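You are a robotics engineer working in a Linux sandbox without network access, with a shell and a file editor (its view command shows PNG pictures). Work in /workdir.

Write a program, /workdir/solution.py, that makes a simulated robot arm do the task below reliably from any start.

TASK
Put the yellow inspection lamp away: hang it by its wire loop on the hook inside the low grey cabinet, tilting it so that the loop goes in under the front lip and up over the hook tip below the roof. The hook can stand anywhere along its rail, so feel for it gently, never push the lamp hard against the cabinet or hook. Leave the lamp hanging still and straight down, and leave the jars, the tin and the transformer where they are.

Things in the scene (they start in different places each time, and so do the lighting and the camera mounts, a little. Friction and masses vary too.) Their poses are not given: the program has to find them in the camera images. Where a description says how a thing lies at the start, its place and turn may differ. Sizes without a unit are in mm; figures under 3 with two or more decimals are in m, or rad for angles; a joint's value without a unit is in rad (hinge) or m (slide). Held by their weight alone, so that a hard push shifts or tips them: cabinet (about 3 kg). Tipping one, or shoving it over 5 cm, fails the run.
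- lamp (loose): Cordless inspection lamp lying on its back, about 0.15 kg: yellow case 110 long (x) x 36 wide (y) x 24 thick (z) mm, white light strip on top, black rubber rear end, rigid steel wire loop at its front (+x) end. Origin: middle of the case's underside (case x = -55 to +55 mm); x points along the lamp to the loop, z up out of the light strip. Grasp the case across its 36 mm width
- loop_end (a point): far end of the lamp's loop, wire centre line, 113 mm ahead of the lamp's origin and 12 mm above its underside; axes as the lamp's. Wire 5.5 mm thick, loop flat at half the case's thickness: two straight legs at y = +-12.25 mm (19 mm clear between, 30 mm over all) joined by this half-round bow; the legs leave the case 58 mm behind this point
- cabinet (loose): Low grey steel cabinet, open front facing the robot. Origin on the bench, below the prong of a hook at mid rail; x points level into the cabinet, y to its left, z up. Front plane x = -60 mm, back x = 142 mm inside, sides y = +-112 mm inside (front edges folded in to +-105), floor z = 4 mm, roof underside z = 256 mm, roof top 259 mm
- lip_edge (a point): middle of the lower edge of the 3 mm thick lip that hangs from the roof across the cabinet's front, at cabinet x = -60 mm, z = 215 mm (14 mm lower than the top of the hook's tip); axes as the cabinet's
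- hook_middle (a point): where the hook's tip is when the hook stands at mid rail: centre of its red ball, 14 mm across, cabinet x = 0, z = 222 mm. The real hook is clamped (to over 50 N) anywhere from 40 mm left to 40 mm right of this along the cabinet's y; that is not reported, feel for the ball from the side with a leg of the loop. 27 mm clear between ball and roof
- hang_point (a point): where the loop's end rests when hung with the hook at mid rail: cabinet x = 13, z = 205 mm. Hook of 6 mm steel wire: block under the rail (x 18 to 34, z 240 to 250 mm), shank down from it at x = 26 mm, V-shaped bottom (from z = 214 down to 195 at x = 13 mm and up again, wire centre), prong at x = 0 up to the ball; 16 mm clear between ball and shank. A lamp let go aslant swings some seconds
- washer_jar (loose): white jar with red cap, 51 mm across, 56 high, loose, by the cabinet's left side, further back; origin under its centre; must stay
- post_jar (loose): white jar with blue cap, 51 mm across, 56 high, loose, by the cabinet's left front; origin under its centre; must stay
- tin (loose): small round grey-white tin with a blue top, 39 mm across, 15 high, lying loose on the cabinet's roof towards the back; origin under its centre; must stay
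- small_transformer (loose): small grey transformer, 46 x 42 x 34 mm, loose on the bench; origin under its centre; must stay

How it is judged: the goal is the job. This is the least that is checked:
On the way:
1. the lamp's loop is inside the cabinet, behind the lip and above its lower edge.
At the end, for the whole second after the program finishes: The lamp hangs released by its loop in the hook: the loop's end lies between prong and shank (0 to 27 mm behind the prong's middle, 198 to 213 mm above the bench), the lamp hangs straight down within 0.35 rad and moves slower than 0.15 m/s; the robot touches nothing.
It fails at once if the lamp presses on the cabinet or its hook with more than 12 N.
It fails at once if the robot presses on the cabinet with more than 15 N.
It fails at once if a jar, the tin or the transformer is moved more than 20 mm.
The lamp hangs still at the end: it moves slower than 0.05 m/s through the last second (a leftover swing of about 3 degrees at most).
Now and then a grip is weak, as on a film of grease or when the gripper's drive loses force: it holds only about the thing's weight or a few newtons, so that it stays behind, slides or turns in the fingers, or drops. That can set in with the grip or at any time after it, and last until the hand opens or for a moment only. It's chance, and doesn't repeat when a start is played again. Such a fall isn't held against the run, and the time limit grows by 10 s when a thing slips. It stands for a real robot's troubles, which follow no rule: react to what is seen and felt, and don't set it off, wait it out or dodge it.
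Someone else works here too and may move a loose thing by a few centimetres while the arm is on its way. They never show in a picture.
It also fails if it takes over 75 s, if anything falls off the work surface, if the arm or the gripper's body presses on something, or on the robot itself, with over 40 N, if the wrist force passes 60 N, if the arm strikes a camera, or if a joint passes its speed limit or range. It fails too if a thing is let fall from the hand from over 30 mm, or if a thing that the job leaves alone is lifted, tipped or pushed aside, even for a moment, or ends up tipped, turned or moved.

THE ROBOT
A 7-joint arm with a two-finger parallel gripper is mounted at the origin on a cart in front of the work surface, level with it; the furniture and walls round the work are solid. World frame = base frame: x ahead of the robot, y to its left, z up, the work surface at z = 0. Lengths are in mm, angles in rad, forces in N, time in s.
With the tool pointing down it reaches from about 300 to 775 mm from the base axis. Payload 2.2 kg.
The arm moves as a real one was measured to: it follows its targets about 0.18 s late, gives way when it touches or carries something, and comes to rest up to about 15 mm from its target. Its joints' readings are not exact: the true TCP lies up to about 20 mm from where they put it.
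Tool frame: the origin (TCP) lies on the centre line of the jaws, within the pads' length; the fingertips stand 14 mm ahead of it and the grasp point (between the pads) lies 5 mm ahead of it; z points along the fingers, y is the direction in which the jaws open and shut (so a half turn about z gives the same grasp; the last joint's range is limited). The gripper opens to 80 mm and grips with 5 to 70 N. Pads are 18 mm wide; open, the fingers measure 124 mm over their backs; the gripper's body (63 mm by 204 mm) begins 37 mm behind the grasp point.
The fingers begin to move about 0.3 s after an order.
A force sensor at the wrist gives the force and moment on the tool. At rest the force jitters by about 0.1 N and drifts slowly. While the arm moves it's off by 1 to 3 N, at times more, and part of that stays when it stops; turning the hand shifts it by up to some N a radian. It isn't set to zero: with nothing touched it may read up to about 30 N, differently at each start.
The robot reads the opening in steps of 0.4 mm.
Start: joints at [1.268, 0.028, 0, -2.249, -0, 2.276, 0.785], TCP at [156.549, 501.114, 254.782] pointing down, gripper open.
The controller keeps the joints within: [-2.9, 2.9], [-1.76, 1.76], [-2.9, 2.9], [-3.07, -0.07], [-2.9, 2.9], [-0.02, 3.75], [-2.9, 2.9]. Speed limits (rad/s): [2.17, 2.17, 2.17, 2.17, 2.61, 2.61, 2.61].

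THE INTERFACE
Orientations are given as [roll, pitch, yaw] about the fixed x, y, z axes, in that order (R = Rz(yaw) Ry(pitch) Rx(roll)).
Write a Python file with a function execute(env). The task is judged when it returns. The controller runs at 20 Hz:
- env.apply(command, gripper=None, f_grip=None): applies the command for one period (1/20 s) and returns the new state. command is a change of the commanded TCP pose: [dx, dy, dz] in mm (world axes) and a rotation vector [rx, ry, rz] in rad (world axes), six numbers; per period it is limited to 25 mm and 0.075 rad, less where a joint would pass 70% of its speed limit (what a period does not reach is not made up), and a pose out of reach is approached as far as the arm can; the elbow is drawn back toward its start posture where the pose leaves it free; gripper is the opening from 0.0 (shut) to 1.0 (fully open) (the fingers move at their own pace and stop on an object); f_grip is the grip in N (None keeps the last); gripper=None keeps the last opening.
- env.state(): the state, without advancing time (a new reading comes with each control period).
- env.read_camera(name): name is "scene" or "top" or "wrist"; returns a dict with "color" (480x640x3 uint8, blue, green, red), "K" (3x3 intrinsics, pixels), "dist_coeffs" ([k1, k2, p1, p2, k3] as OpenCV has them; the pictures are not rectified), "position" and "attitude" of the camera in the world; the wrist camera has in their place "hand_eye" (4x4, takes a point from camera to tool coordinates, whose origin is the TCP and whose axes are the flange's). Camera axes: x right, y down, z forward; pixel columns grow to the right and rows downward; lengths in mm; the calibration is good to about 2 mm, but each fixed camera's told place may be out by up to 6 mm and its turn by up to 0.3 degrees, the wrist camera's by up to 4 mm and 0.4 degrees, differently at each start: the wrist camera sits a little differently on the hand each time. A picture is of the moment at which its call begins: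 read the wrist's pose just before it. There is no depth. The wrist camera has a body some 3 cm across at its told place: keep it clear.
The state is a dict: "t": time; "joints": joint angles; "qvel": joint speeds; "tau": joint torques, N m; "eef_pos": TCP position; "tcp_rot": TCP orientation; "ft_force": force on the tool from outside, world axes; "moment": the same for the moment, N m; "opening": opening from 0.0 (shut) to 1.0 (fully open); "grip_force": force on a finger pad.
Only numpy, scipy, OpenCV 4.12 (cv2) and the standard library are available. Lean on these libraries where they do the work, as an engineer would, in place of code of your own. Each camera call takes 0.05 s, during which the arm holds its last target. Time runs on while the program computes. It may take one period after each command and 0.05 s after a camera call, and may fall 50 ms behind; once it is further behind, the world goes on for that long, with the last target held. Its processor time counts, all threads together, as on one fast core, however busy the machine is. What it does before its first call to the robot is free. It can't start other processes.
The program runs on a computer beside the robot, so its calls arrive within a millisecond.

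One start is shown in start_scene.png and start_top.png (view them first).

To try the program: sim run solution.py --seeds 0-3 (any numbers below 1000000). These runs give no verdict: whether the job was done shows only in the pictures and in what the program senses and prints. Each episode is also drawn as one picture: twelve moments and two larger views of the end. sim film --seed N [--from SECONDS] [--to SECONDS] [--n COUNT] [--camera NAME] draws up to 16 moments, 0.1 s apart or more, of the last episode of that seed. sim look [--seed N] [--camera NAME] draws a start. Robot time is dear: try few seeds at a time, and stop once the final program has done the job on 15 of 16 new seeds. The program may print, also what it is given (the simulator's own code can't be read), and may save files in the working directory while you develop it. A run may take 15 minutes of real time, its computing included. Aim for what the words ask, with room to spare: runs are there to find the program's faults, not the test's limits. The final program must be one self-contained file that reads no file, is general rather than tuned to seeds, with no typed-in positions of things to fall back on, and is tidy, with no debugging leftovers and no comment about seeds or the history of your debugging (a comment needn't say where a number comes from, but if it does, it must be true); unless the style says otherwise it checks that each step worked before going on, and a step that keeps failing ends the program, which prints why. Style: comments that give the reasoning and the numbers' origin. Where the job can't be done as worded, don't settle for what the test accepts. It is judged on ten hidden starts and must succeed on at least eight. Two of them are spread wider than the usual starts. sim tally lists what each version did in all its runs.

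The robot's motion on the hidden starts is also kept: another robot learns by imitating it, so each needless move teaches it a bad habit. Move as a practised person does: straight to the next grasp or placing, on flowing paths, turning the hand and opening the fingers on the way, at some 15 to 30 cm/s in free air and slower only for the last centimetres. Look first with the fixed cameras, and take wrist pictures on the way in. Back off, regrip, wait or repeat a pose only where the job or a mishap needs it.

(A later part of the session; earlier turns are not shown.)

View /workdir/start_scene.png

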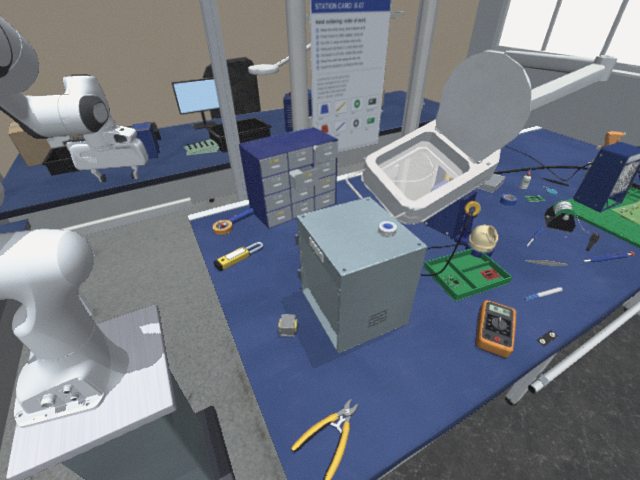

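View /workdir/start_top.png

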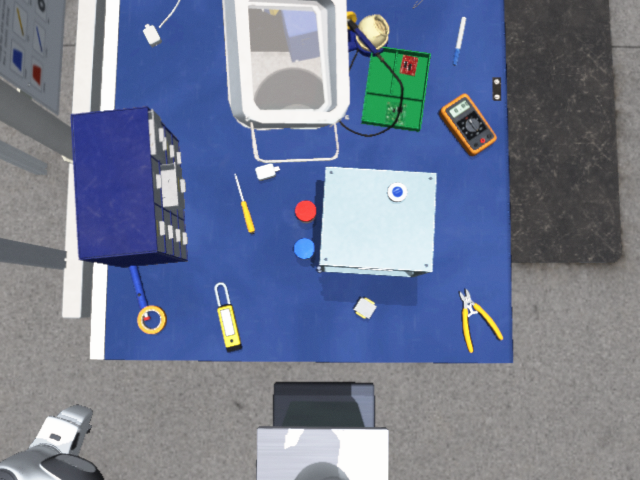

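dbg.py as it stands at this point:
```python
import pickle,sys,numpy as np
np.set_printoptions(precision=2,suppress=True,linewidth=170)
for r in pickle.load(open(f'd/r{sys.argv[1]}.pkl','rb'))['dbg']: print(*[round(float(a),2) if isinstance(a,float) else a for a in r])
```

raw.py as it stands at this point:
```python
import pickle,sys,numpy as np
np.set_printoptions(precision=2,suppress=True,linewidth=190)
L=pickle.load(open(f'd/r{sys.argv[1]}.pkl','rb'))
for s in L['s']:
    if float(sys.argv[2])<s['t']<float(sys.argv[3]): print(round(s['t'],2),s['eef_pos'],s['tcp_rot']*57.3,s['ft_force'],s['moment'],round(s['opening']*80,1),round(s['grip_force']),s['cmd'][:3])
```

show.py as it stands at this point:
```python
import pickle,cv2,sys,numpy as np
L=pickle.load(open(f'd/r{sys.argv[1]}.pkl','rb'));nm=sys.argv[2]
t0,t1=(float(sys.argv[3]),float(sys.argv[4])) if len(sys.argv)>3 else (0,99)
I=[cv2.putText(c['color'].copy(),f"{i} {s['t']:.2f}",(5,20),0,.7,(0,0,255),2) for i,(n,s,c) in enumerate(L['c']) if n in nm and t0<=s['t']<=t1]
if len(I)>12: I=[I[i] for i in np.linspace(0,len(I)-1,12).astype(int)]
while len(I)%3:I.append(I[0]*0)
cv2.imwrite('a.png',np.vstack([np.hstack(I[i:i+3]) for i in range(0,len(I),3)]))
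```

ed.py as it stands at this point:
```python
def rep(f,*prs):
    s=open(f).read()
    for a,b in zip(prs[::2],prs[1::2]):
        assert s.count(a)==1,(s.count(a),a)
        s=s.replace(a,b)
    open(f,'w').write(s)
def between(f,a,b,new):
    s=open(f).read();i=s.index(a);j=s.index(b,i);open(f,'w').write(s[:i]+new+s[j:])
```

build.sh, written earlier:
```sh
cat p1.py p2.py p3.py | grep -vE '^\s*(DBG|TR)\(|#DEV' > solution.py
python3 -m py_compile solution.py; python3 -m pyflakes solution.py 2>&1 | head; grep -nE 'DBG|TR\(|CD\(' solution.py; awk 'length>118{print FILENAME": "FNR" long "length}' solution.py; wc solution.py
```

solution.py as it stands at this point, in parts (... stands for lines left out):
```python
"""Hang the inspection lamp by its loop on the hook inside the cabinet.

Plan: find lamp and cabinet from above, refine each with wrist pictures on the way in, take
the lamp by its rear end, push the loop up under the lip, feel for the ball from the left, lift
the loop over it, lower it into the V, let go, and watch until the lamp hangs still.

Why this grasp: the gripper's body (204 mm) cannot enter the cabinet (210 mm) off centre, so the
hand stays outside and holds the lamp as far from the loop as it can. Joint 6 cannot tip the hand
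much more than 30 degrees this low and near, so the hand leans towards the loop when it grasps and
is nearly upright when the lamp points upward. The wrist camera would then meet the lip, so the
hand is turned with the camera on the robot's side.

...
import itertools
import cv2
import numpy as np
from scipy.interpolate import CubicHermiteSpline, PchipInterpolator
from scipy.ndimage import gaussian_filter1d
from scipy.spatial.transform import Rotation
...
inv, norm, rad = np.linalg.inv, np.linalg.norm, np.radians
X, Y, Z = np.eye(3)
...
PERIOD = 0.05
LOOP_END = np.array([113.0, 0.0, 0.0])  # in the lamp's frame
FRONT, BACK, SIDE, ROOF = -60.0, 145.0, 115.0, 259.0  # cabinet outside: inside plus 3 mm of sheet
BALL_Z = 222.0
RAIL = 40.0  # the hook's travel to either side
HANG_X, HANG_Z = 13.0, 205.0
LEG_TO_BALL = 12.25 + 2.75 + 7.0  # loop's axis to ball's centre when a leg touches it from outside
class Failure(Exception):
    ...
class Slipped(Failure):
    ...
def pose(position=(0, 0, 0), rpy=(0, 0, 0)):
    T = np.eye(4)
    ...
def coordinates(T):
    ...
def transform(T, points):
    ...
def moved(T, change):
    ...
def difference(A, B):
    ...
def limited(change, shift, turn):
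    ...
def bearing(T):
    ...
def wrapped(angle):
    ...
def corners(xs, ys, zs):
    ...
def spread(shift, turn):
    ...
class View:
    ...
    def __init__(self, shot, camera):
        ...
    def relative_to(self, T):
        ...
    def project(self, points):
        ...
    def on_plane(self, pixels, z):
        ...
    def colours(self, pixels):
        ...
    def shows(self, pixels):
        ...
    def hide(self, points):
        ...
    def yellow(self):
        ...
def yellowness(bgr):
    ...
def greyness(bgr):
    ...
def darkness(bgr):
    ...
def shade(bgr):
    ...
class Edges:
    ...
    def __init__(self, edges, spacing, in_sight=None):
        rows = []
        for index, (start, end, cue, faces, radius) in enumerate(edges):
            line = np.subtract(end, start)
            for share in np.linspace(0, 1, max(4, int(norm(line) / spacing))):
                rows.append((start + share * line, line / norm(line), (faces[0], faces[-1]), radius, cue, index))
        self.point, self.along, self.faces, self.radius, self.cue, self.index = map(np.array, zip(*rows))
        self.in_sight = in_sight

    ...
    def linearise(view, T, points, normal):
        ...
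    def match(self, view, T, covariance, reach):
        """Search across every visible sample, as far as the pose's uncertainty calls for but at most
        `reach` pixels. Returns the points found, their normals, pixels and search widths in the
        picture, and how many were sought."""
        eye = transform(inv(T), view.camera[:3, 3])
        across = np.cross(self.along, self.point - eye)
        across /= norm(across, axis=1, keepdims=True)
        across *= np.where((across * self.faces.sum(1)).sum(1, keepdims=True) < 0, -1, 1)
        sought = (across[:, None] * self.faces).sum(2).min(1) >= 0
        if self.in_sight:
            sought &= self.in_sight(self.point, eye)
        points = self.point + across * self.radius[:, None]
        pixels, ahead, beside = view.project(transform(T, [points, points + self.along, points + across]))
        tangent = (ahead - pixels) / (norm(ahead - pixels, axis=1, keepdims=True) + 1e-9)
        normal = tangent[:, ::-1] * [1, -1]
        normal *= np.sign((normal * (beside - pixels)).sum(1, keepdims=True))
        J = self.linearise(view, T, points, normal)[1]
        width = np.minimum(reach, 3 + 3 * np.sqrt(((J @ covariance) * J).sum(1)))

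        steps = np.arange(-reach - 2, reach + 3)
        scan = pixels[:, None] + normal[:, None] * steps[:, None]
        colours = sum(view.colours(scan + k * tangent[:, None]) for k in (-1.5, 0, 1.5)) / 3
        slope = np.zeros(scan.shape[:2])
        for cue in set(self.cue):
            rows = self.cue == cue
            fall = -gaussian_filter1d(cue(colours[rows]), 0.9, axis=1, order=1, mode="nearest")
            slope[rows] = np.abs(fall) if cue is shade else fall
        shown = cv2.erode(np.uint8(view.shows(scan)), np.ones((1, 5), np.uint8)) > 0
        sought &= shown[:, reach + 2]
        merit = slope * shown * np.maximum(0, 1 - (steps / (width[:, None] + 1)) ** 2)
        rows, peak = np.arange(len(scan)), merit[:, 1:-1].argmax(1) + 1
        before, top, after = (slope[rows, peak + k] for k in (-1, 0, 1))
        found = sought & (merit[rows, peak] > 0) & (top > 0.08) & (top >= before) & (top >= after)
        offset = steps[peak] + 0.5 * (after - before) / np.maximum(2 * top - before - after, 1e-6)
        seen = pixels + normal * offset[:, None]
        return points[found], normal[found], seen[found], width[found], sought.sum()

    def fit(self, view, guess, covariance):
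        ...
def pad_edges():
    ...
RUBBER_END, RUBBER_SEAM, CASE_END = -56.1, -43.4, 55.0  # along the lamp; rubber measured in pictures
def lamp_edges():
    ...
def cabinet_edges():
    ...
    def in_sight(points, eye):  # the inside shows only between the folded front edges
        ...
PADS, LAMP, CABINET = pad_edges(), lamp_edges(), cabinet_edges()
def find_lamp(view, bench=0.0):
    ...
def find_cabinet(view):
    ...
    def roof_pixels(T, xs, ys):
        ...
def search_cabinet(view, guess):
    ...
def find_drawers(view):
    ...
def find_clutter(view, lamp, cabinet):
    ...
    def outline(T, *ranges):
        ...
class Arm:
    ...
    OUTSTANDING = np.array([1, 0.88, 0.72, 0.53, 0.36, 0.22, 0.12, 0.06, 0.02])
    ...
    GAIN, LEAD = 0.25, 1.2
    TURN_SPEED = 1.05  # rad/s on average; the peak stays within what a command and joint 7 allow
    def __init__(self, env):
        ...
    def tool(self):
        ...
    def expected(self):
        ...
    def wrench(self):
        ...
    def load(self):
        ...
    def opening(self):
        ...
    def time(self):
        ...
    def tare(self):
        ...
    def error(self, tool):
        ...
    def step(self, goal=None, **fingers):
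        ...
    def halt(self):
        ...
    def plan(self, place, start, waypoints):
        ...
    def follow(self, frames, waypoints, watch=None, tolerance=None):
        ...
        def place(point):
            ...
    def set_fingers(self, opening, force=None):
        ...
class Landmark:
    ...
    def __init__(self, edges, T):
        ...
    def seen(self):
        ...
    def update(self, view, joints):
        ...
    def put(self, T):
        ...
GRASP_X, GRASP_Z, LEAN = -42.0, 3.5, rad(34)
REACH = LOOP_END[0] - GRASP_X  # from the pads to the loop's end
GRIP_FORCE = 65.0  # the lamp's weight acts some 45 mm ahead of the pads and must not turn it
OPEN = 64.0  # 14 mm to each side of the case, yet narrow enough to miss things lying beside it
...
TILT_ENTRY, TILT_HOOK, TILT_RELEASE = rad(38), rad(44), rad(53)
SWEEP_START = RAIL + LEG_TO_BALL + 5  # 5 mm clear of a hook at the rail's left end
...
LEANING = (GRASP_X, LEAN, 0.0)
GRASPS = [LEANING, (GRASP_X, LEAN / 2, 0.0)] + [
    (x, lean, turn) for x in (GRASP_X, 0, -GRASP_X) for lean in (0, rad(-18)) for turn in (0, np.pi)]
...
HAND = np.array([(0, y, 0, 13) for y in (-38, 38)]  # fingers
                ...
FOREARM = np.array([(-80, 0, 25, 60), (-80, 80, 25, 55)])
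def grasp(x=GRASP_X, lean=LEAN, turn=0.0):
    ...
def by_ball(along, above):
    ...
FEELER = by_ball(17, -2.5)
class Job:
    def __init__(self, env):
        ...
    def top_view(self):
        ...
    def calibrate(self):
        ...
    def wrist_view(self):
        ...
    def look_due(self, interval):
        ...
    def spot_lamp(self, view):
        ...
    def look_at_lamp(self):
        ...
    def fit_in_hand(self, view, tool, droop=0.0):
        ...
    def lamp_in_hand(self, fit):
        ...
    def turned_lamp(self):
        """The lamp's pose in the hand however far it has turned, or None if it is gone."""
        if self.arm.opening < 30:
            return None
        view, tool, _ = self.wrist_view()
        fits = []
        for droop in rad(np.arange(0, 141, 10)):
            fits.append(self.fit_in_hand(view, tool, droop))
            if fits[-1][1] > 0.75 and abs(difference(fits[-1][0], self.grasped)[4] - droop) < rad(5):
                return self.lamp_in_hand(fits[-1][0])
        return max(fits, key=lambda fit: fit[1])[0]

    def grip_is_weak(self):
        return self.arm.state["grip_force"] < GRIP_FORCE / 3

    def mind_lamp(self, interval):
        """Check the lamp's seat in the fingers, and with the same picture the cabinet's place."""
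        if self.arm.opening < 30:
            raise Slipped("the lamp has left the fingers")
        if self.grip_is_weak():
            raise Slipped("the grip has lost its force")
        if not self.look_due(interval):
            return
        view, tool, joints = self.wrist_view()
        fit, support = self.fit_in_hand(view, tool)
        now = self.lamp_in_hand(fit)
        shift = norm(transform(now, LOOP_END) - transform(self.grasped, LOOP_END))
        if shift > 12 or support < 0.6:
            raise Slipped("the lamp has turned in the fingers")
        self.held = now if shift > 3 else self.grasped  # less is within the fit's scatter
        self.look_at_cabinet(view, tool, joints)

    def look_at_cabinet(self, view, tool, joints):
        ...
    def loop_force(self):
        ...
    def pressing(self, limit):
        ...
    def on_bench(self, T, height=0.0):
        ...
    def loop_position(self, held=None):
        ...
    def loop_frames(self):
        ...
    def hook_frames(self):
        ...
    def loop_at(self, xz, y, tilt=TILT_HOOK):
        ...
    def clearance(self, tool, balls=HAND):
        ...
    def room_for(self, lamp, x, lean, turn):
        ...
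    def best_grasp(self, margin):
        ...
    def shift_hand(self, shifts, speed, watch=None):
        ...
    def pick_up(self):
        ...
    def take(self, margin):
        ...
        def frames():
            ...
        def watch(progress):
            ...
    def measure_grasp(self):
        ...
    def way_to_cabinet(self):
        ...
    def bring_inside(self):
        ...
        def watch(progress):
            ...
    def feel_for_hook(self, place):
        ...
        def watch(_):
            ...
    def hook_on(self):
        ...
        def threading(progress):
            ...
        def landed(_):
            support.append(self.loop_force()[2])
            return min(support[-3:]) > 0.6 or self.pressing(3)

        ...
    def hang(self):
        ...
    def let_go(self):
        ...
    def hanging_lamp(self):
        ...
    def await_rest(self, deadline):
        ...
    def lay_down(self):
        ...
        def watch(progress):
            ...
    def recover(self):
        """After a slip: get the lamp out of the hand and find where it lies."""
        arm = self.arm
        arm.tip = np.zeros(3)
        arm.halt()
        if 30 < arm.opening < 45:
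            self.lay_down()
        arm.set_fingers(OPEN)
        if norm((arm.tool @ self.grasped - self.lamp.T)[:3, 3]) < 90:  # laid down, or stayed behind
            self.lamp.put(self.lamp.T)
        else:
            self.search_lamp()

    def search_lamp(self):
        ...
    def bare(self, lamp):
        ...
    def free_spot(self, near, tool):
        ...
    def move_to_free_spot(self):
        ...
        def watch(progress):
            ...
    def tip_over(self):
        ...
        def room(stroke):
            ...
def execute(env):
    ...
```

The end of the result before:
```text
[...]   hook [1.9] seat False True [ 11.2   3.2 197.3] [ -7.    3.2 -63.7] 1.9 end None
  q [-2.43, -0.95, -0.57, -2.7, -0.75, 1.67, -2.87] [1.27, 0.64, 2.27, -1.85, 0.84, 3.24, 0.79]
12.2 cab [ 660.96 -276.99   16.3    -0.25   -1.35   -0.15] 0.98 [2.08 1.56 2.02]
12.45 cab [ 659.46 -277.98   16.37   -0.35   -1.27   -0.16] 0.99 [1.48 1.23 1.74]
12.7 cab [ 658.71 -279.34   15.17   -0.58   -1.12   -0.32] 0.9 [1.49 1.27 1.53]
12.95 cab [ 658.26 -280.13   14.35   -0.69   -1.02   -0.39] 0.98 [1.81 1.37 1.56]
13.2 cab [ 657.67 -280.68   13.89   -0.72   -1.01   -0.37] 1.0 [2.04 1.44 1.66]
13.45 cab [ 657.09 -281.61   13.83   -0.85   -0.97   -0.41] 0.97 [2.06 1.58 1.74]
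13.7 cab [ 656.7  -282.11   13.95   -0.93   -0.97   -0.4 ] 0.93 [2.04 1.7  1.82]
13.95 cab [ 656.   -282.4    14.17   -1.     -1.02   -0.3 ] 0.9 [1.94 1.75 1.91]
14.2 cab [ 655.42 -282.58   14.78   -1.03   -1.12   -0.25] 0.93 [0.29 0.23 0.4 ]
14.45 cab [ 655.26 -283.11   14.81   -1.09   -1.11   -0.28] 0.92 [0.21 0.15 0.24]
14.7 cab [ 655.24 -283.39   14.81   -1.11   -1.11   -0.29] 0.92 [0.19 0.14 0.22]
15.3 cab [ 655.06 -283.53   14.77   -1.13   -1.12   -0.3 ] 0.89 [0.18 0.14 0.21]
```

```bash
cd /workdir; python3 dbg.py 22 | awk '$1>19.5 && $1<24' | grep -vE " cab " | cut -c1-110 | awk 'NR%2||/held/'; python3 raw.py 22 19.5 32 | awk 'NR%6==0' | cut -c1-140; python3 raw.py 22 7.7 10.2 | awk 'NR%3==0' | cut -c1-140; python3 show.py 22 wrist,top 19.5 40
```

View /workdir/a.png

```text
19.55 TR over 5.1 [  9.02   2.51 235.02] [0.05 0.01 0.06] [ 4.25 -0.7  -4.28]
19.6 held 0.93 [-0.08  0.04 -0.14 -0.    0.4   0.  ] 0.88
19.65 TR over 5.3 [ 10.34   2.62 233.59] [ 0.01 -0.12  0.01] [ 3.34 -0.87 -4.66]
19.75 TR over 5.5 [ 11.21   3.01 231.5 ] [-0.14  0.04 -0.18] [ 2.88 -1.25 -5.47]
19.85 TR over 5.7 [ 11.86   3.13 228.91] [0.06 0.04 0.07] [ 2.55 -1.37 -5.74]
19.95 TR over 5.9 [ 12.52   2.92 226.3 ] [0.1  0.05 0.12] [ 2.05 -1.14 -5.43]
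20.0 held 11.33 [-1.14 -0.09 -1.38  0.    4.99  0.01] 0.98
20.05 TR over 6.0 [ 19.78   1.96 214.47] [ 0.02 -0.    0.02] [-0.49 -0.65 -1.  ]
20.15 TR over 6.2 [ 20.75   1.48 214.02] [-0.27  0.01 -0.35] [-3.94  0.23  1.49]
20.25 TR over 6.3 [ 23.13   1.17 215.77] [-0.37  0.01 -0.51] [-7.67  0.68  0.16]
20.35 TR over 6.4 [ 24.34   1.35 215.66] [ 0.03 -0.    0.05] [-9.73  0.59  0.  ]
20.4 held 10.78 [ 1.83 -0.74 -1.94 -0.   -6.42  0.01] 0.09
20.45 TR over 6.5 [ 23.82   0.46 214.98] [-0.    0.01 -0.  ] [-9.59  1.5   0.23]
20.55 TR over 6.6 [ 22.08  -1.71 214.51] [-0.08 -0.02 -0.13] [-8.33  3.68  0.16]
20.65 TR over 6.7 [ 20.05  -2.22 214.95] [-0.05  0.   -0.09] [-6.63  4.17 -0.73]
20.75 TR over 6.9 [ 17.84  -1.94 214.72] [-0.07  0.   -0.14] [-4.66  3.88 -0.78]
20.8 held 5.09 [-0.21 -0.26  2.55 -0.   -1.29  0.01] 0.0
20.85 TR over 6.9 [ 16.06  -1.49 213.91] [-0.06  0.   -0.12] [-2.98  3.44 -0.06]
20.95 TR seat [ 15.18  -1.31 213.32] [-1.05 -0.69 -2.2 ] [-2.14  3.27  0.5 ]
21.05 TR seat [ 14.87  -1.25 213.84] [-0.02  0.   -0.04] [-1.81  3.19 -0.27]
21.15 TR seat [ 15.08  -0.42 214.5 ] [0.   0.04 0.  ] [-2.02  2.33 -1.4 ]
21.25 TR seat [ 15.17   0.7  214.74] [0. 0. 0.] [-2.1   1.19 -2.31]
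21.35 TR seat [ 14.85   1.4  214.42] [-0.   -0.   -0.01] [-1.77  0.48 -2.84]
21.45 TR seat [ 14.28   1.52 213.53] [-0.04 -0.03 -0.08] [-1.2   0.34 -2.95]
21.55 TR seat [ 13.84   1.42 212.36] [-0.01 -0.04 -0.02] [-0.77  0.44 -2.91]
21.65 TR seat [ 13.59   1.55 211.14] [-0.02 -0.07 -0.04] [-0.52  0.32 -2.91]
21.75 TR seat [ 13.48   1.93 209.97] [-0.01 -0.04 -0.02] [-0.41 -0.07 -3.01]
21.85 TR seat [ 13.38   2.32 208.86] [0.01 0.06 0.01] [-0.31 -0.46 -3.21]
21.95 TR seat [ 13.27   2.69 207.77] [0.01 0.02 0.02] [-0.21 -0.84 -3.43]
22.05 TR seat [ 13.13   3.06 206.56] [ 0.   -0.01  0.  ] [-0.07 -1.22 -3.49]
22.15 TR seat [ 12.91   3.25 205.26] [-0.02  0.01 -0.04] [ 0.15 -1.4  -3.43]
22.25 TR seat [ 12.43   2.96 203.86] [-0.01 -0.01 -0.03] [ 0.62 -1.11 -3.19]
22.35 TR seat [ 11.8    2.39 202.36] [-0.02 -0.02 -0.05] [ 1.25 -0.54 -2.74]
22.45 TR seat [ 11.34   2.09 201.1 ] [-0.02 -0.03 -0.05] [ 1.7  -0.23 -2.38]
22.55 TR seat [ 11.12   2.2  200.11] [-0.05 -0.03 -0.1 ] [ 1.91 -0.33 -2.13]
22.65 TR seat [ 10.91   2.24 199.25] [0.01 0.01 0.02] [ 2.12 -0.36 -1.81]
22.75 TR seat [ 10.71   2.27 198.39] [-0.03 -0.03 -0.06] [ 2.31 -0.39 -1.26]
22.85 TR seat [ 10.68   2.52 197.77] [-0.04 -0.03 -0.1 ] [ 2.33 -0.62 -0.72]
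22.95 TR seat [ 10.8    3.   197.39] [-0.03 -0.03 -0.06] [ 2.2  -1.09 -0.33]
23.05 TR seat [ 10.92   3.33 197.32] [-0.01  0.07 -0.03] [ 2.08 -1.41 -0.25]
23.15 TR seat [ 10.86   3.25 197.2 ] [-0.02  0.01 -0.04] [ 2.13 -1.33 -0.13]
23.25 TR seat [ 10.75   3.05 197.07] [-0.02 -0.04 -0.05] [ 2.25 -1.13 -0.01]
23.35 TR seat [ 10.75   3.07 196.98] [-0.03 -0.   -0.07] [ 2.24 -1.15  0.08]
23.45 TR seat [ 11.02   3.28 197.16] [-0.03 -0.03 -0.07] [ 1.97 -1.36 -0.09]
23.55 seat False True [ 11.17   3.22 197.32] [ -7.02   3.19 -63.68] 1.93
19.85 [ 545.55 -286.43  143.2 ] [-174.61   11.06 -178.7 ] [-1.68 -5.36 -9.38] [0.18 0.16 0.08] 35.8 5 [ 0.38 -0.26 -1.31]
20.2 [ 550.53 -287.91  136.38] [-174.23   12.04 -178.8 ] [-1.75 -5.12 -9.1 ] [0.16 0.26 0.07] 35.8 5 [ 0.11  0.82 -2.07]
20.55 [ 561.   -286.05  123.58] [-175.9    18.12  179.83] [-0.58 -4.91 -8.27] [0.1  0.3  0.06] 35.8 0 [ 0.87  1.05 -1.67]
20.9 [ 564.65 -283.13  112.39] [-177.97   23.46  179.63] [-1.9  -4.93 -9.15] [0.02 0.5  0.04] 35.8 0 [0.28 0.31 0.11]
21.2 [ 567.39 -281.09  111.05] [-178.56   24.95  179.8 ] [-0.54 -5.16 -8.34] [0.02 0.5  0.05] 35.8 0 [-0.44 -0.12 -0.74]
21.5 [ 566.46 -280.23  109.13] [-178.51   25.03  180.  ] [-0.99 -5.47 -8.38] [0.01 0.51 0.04] 35.8 0 [ 0.08  0.17 -0.6 ]
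21.8 [ 566.14 -279.69  105.43] [-178.58   25.13 -179.95] [-0.6  -5.39 -8.19] [0.01 0.51 0.04] 35.8 0 [-0.1  -0.28 -0.78]
22.1 [ 566.   -278.68  101.73] [-178.7    25.22 -179.91] [-1.37 -5.07 -8.23] [0.   0.53 0.04] 35.8 0 [ 0.02 -0.36 -0.72]
22.4 [ 564.54 -279.8    97.54] [-178.67   25.21 -179.9 ] [-0.64 -4.95 -8.48] [0.01 0.52 0.05] 35.8 0 [ 0.43  0.21 -0.49]
22.7 [ 563.84 -279.95   94.63] [-178.65   25.21 -179.85] [-0.75 -5.09 -8.49] [0.   0.51 0.04] 35.8 0 [ 0.33 -0.05 -0.23]
23.0 [ 563.89 -279.34   93.23] [-178.54   25.17 -179.72] [-1.06 -5.15 -8.33] [0.01 0.52 0.04] 35.8 0 [ 0.19 -0.29 -0.03]
23.3 [ 563.65 -279.64   92.92] [-178.47   25.13 -179.7 ] [-1.2  -4.98 -8.45] [0.01 0.52 0.03] 35.8 0 [ 0.32 -0.09  0.02]
23.75 [ 564.52 -279.92   93.25] [-178.39   25.19 -179.65] [-1.06 -5.05 -8.47] [0.02 0.51 0.03] 35.8 0 [-0.33  0.38  1.56]
24.05 [ 566.07 -280.08   96.74] [-178.22   25.47 -179.53] [-1.32 -5.58 -9.37] [0.03 0.61 0.05] 35.8 0 [-0.85  0.16  7.41]
24.35 [ 572.49 -283.51  139.3 ] [-177.79   26.25 -178.82] [ 0.19 -4.13 -9.47] [0.02 0.53 0.02] 35.8 0 [-2.07  0.59  8.8 ]
24.65 [ 564.22 -284.37  196.53] [-177.74   26.01 -178.69] [-1.86 -5.37 -8.54] [0.   0.52 0.04] 35.8 0 [-2.44  0.72  6.09]
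24.95 [ 548.04 -278.77  233.97] [-178.17   25.54 -179.24] [-0.6  -4.94 -8.29] [0.02 0.5  0.03] 35.8 0 [-2.65  0.35 -0.21]
25.25 [ 522.96 -273.41  239.54] [-179.53   25.35  179.69] [-0.57 -5.45 -8.62] [0.01 0.5  0.05] 35.8 0 [-7.9  -0.48  0.01]
25.55 [ 484.18 -275.13  240.43] [-179.87   25.18  179.29] [-1.42 -4.5  -8.74] [-0.12  0.6  -0.  ] 35.8 0 [-1.22  5.19 -0.14]
25.85 [ 473.48 -243.85  241.49] [-179.04   25.52 -178.44] [-1.22 -4.66 -8.21] [-0.05  0.56  0.04] 35.8 0 [-0.33  7.68 -0.45]
26.15 [ 469.09 -197.86  239.66] [-178.24   24.88 -178.22] [-1.01 -4.31 -7.11] [-0.02  0.54  0.03] 35.8 0 [ 0.76  9.4  -0.34]
26.45 [ 470.62 -141.35  237.5 ] [-177.96   24.65 -178.6 ] [-0.41 -5.34 -9.22] [0.03 0.52 0.04] 35.8 0 [ 1.37  9.03 -0.3 ]
26.75 [475.03 -90.53 235.63] [-177.78   24.68 -179.19] [ 0.12 -4.38 -8.94] [0.05 0.53 0.03] 35.8 0 [ 1.73  7.39 -0.11]
27.05 [481.13 -45.96 231.91] [-178.94   24.56 -179.99] [-2.76 -4.37 -9.31] [0.09 0.59 0.06] 35.8 0 [9.46 5.16 1.16]
27.35 [515.92 -20.54 232.57] [178.53  20.98 174.59] [-0.59 -4.89 -9.18] [0.02 0.43 0.06] 35.8 0 [12.29  4.13  1.67]
27.65 [567.73  -6.47 248.55] [179.58  18.33 171.89] [-0.71 -4.01 -7.57] [0.02 0.23 0.07] 35.8 0 [5.97 2.23 0.15]
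27.95 [606.08  10.08 251.27] [-178.85   14.97  170.4 ] [-0.05 -4.87 -9.23] [0.08 0.17 0.09] 35.8 0 [3.44 0.89 0.08]
28.25 [631.78  15.89 243.  ] [-178.65   13.04  169.2 ] [-1.23 -4.44 -6.08] [0.04 0.04 0.1 ] 35.8 0 [ 0.66  0.15 -9.1 ]
28.55 [634.93  18.01 197.55] [-178.47   11.7   168.95] [-0.76 -5.01 -9.32] [0.06 0.06 0.1 ] 35.8 0 [-3.95  1.18 -0.42]
28.85 [622.11  20.41 181.21] [-178.28    7.61  168.96] [ 0.61 -6.68 -9.31] [-0.   -0.06  0.12] 35.8 0 [-6.61  1.46 -1.05]
29.15 [591.16  30.97 175.32] [-178.74    0.19  169.01] [-1.46 -5.3  -8.87] [ 0.01 -0.28  0.13] 35.8 0 [-5.93  1.05 -3.65]
29.45 [553.98  37.68 155.94] [-178.98   -7.24  168.69] [-1.44 -5.14 -9.28] [-0.03 -0.46  0.15] 35.8 0 [-4.19  0.8  -4.88]
29.75 [523.71  44.42 134.41] [-179.82  -14.5   168.63] [-0.99 -3.85 -8.45] [-0.04 -0.66  0.13] 35.8 0 [-2.61  0.29 -6.42]
30.05 [502.49  45.29  96.73] [-179.28  -21.12  168.31] [-1.   -6.29 -7.6 ] [-0.1  -0.83  0.17] 35.8 0 [ 0.21  0.26 -3.42]
30.35 [503.11  45.21  75.77] [-179.37  -25.38  168.24] [-1.5  -5.46 -7.69] [-0.1  -0.97  0.16] 35.8 0 [-0.48  0.09 -3.48]
30.65 [502.29  46.08  56.18] [-179.27  -28.9   168.23] [-1.83 -4.87 -8.54] [-0.1  -1.04  0.15] 35.8 0 [-0.09  0.08 -2.09]
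30.95 [502.14  46.13  42.39] [-179.25  -31.38  168.21] [-2.07 -5.16 -8.74] [-0.11 -1.11  0.16] 35.8 0 [-0.23  0.12 -0.91]
31.25 [502.25  46.7   36.55] [-179.35  -32.43  168.27] [-1.72 -5.56 -8.96] [-0.11 -1.15  0.17] 35.8 0 [-0.14 -0.1   0.08]
31.55 [502.06  47.84  35.77] [-179.57  -32.63  168.35] [-1.54 -5.15 -8.72] [-0.12 -1.14  0.15] 42.0 0 [-0.03 -0.14  0.04]
31.85 [501.85  47.42  35.55] [-179.67  -32.71  168.32] [-1.45 -5.49 -8.88] [-0.12 -1.14  0.18] 63.8 0 [-0.04  0.07  0.06]
7.85 [440.85 210.83  31.05] [-179.45   19.48  168.91] [-1.34 -5.07 -8.43] [0.13 0.31 0.08] 64.2 0 [0.77 0.08 2.37]
8.0 [439.33 212.23  29.68] [-179.51   19.01  168.95] [-1.05 -4.93 -7.9 ] [0.12 0.25 0.09] 64.2 0 [ 1.34 -0.12  4.63]
8.2 [434.88 213.17  30.69] [-179.05   15.02  168.21] [-2.38 -4.47 -8.9 ] [0.16 0.3  0.1 ] 64.2 0 [ 1.98 -0.2   2.03]
8.35 [439.58 211.81  40.52] [-179.28   11.88  167.64] [-0.95 -5.45 -8.9 ] [0.11 0.02 0.1 ] 64.2 0 [ 0.32 -0.19  0.63]
8.55 [442.82 207.65  47.9 ] [-178.85    4.53  167.01] [-1.85 -5.36 -8.15] [ 0.08 -0.22  0.11] 64.2 0 [-0.11  0.16 -0.04]
8.75 [441.81 203.02  55.09] [-178.18   -6.85  166.52] [-1.57 -4.62 -8.55] [ 0.02 -0.57  0.13] 64.2 0 [ 0.58 -0.24 -0.94]
8.95 [442.51 201.54  60.88] [-178.5   -17.13  166.68] [ 0.39 -5.19 -8.62] [-0.03 -0.72  0.15] 64.2 0 [ 0.9  -0.48 -4.68]
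9.1 [444.68 201.59  55.92] [-179.    -22.16  166.93] [-0.99 -5.78 -7.91] [-0.05 -0.9   0.16] 64.2 0 [ 0.3  -0.08 -4.73]
9.3 [445.95 201.81  38.6 ] [-179.3   -27.35  167.03] [-1.05 -4.62 -9.56] [-0.09 -1.05  0.16] 64.2 0 [ 0.3   0.04 -0.98]
9.45 [447.29 202.58  27.06] [-179.55  -29.77  167.02] [-0.64 -4.71 -9.01] [-0.12 -1.14  0.15] 64.2 0 [-0.04 -0.39  1.08]
9.6 [448.7  203.44  24.1 ] [-179.75  -31.09  166.98] [-1.45 -4.97 -9.07] [-0.11 -1.16  0.14] 64.2 0 [-0.4  -0.53  0.22]
9.75 [449.82 203.94  26.53] [-179.86  -31.69  166.97] [-1.79 -5.33 -8.51] [-0.11 -1.16  0.16] 64.2 0 [-0.36 -0.32 -1.01]
9.9 [449.94 204.16  26.75] [-179.94  -31.75  166.98] [-1.52 -4.81 -8.71] [-0.11 -1.16  0.16] 53.1 0 [-0.08 -0.22  0.21]
10.05 [449.27 203.49  26.73] [-179.89  -31.98  166.91] [-1.4  -5.48 -8.24] [-0.16 -1.11  0.19] 38.3 0 [ 0.11 -0.   -0.11]
```

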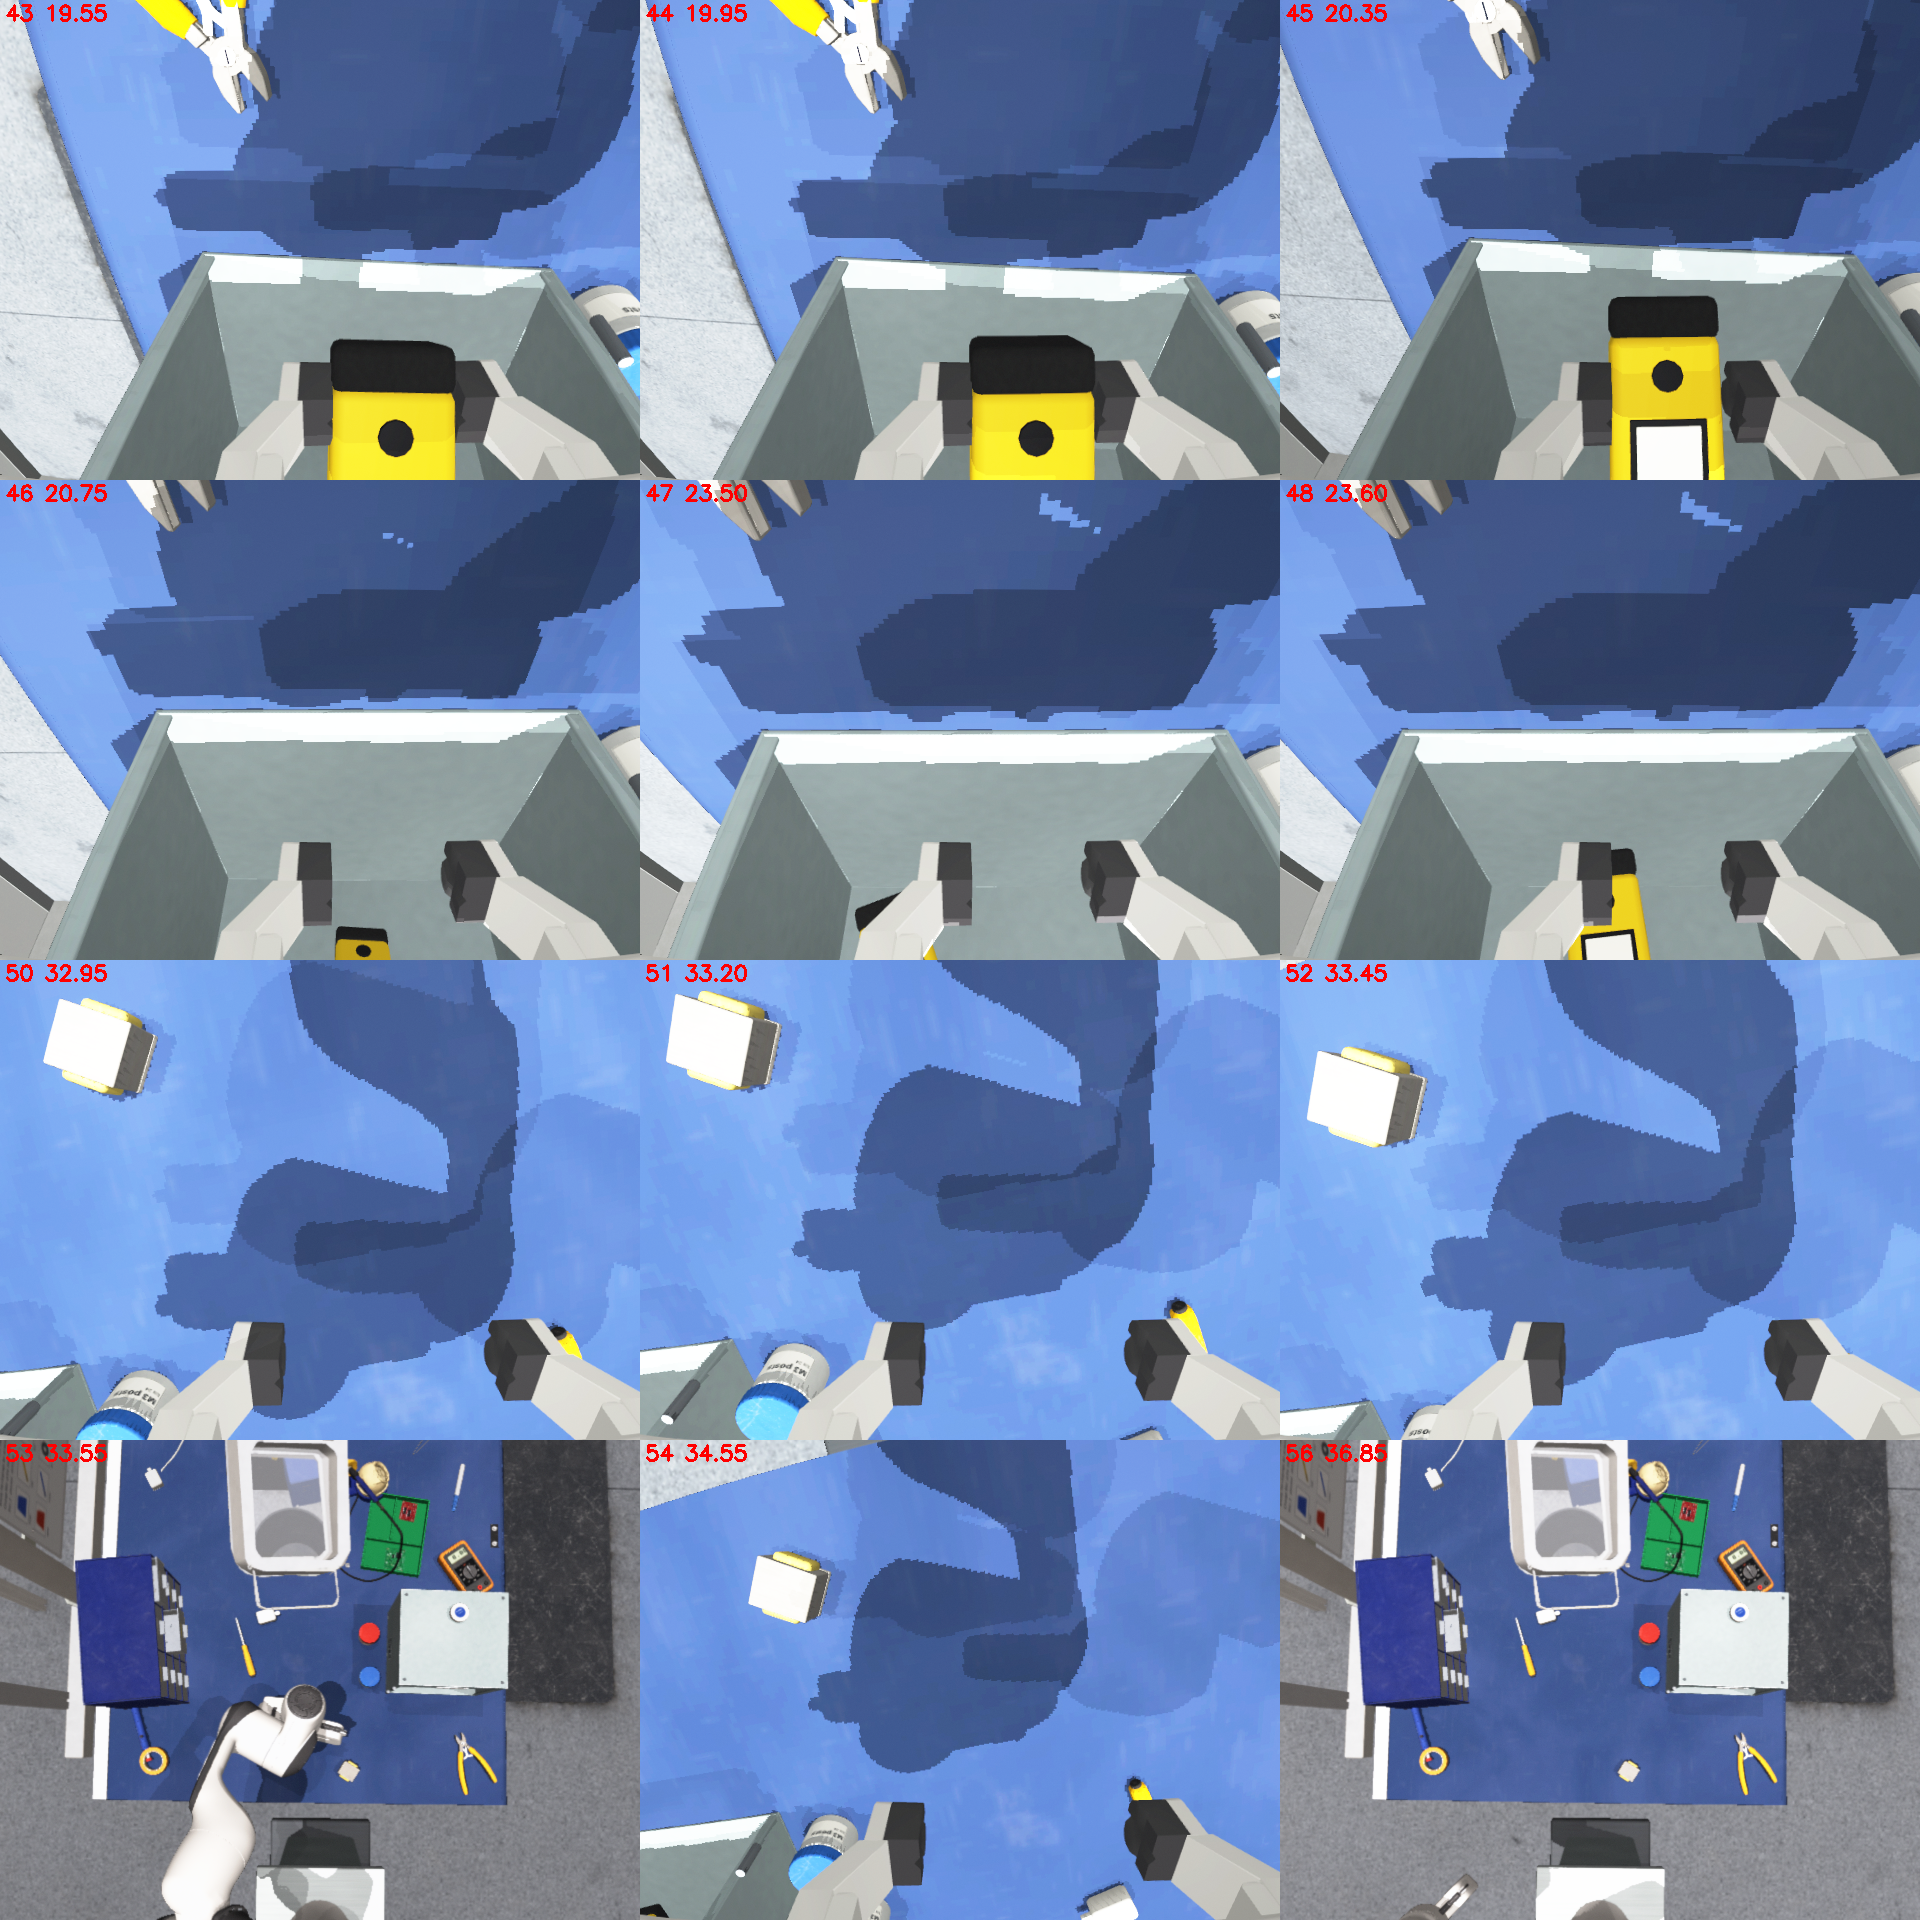

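```bash
cd /workdir; python3 - <<'E'
from ed import *
s=open('p3.py').read()
s=s.replace("self.arm.opening < 30","self.hand_is_empty()").replace("arm.opening < 30","self.hand_is_empty()").replace("if 30 < arm.opening < 45:","if not self.hand_is_empty():")
open('p3.py','w').write(s)
rep('p3.py','''    def grip_is_weak(self):''','''    def hand_is_empty(self):
        return not 30 < self.arm.opening < 45  # the case is 36 mm wide

    def grip_is_weak(self):''',"return min(support[-3:]) > 0.6 or self.pressing(3)","return min(support[-3:]) > 0.6 or self.pressing(3) or self.hand_is_empty()")
rep('p1.py',"for index, (start, end, cue, faces, radius) in enumerate(edges):","for start, end, cue, faces, radius in edges:","radius, cue, index))","radius, cue))","self.cue, self.index = ","self.cue = ",
"the loop over it, lower it into the V, let go, and watch until the lamp hangs still.\n","the loop over it, lower it into the V, let go, and watch until the lamp hangs still. A lamp that\nlies too close to something for that grasp is first moved clear; one that slips is taken again.\n")
E
bash build.sh; sim run solution.py --seeds 100-105
```

```text
 1242  8467 64233 solution.py
seed 100: ran (30.95 s)
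  peaks (forces smoothed over 0.04 s; joint_speed as a share of its limit): {'wrist_N': 2.29, 'joint_speed': 0.58}
  printed:
    The lamp hangs still on the hook.
seed 101: ran (37.75 s, 0.05 s of it while the program computed)
  peaks (forces smoothed over 0.04 s; joint_speed as a share of its limit): {'wrist_N': 2.58, 'joint_speed': 0.61}
  printed:
    The lamp hangs still on the hook.
seed 102: ran (33.15 s)
  peaks (forces smoothed over 0.04 s; joint_speed as a share of its limit): {'wrist_N': 2.56, 'joint_speed': 0.61}; upsets: ['lamp was moved 26 mm at 2.0 s']
  printed:
    The lamp hangs still on the hook.
seed 103: ran (30.5 s)
  peaks (forces smoothed over 0.04 s; joint_speed as a share of its limit): {'wrist_N': 2.7, 'joint_speed': 0.59}; upsets: ['lamp was moved 18 mm at 1.9 s']
  printed:
    The lamp hangs still on the hook.
seed 104: ran (34.0 s)
  peaks (forces smoothed over 0.04 s; joint_speed as a share of its limit): {'wrist_N': 2.6, 'joint_speed': 0.6}
  printed:
    The lamp hangs still on the hook.
seed 105: ran (28.71 s, 0.11 s of it while the program computed)
  peaks (forces smoothed over 0.04 s; joint_speed as a share of its limit): {'wrist_N': 9.71, 'joint_speed': 0.61}; upsets: ['lamp was moved 29 mm at 2.1 s']
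  printed:
    Mishap: the lamp has turned in the fingers; taking it again.
    Stopped: the lamp has fallen where the cameras do not show it.
seed 100 drawn, picture: /workdir/pics/film_41_100.png
seed 101 drawn, picture: /workdir/pics/film_41_101.png
seed 102 drawn, picture: /workdir/pics/film_41_102.png
seed 103 drawn, picture: /workdir/pics/film_41_103.png
seed 104 drawn, picture: /workdir/pics/film_41_104.png
seed 105 drawn, picture: /workdir/pics/film_41_105.png
6 run
```

View /workdir/pics/film_41_105.png

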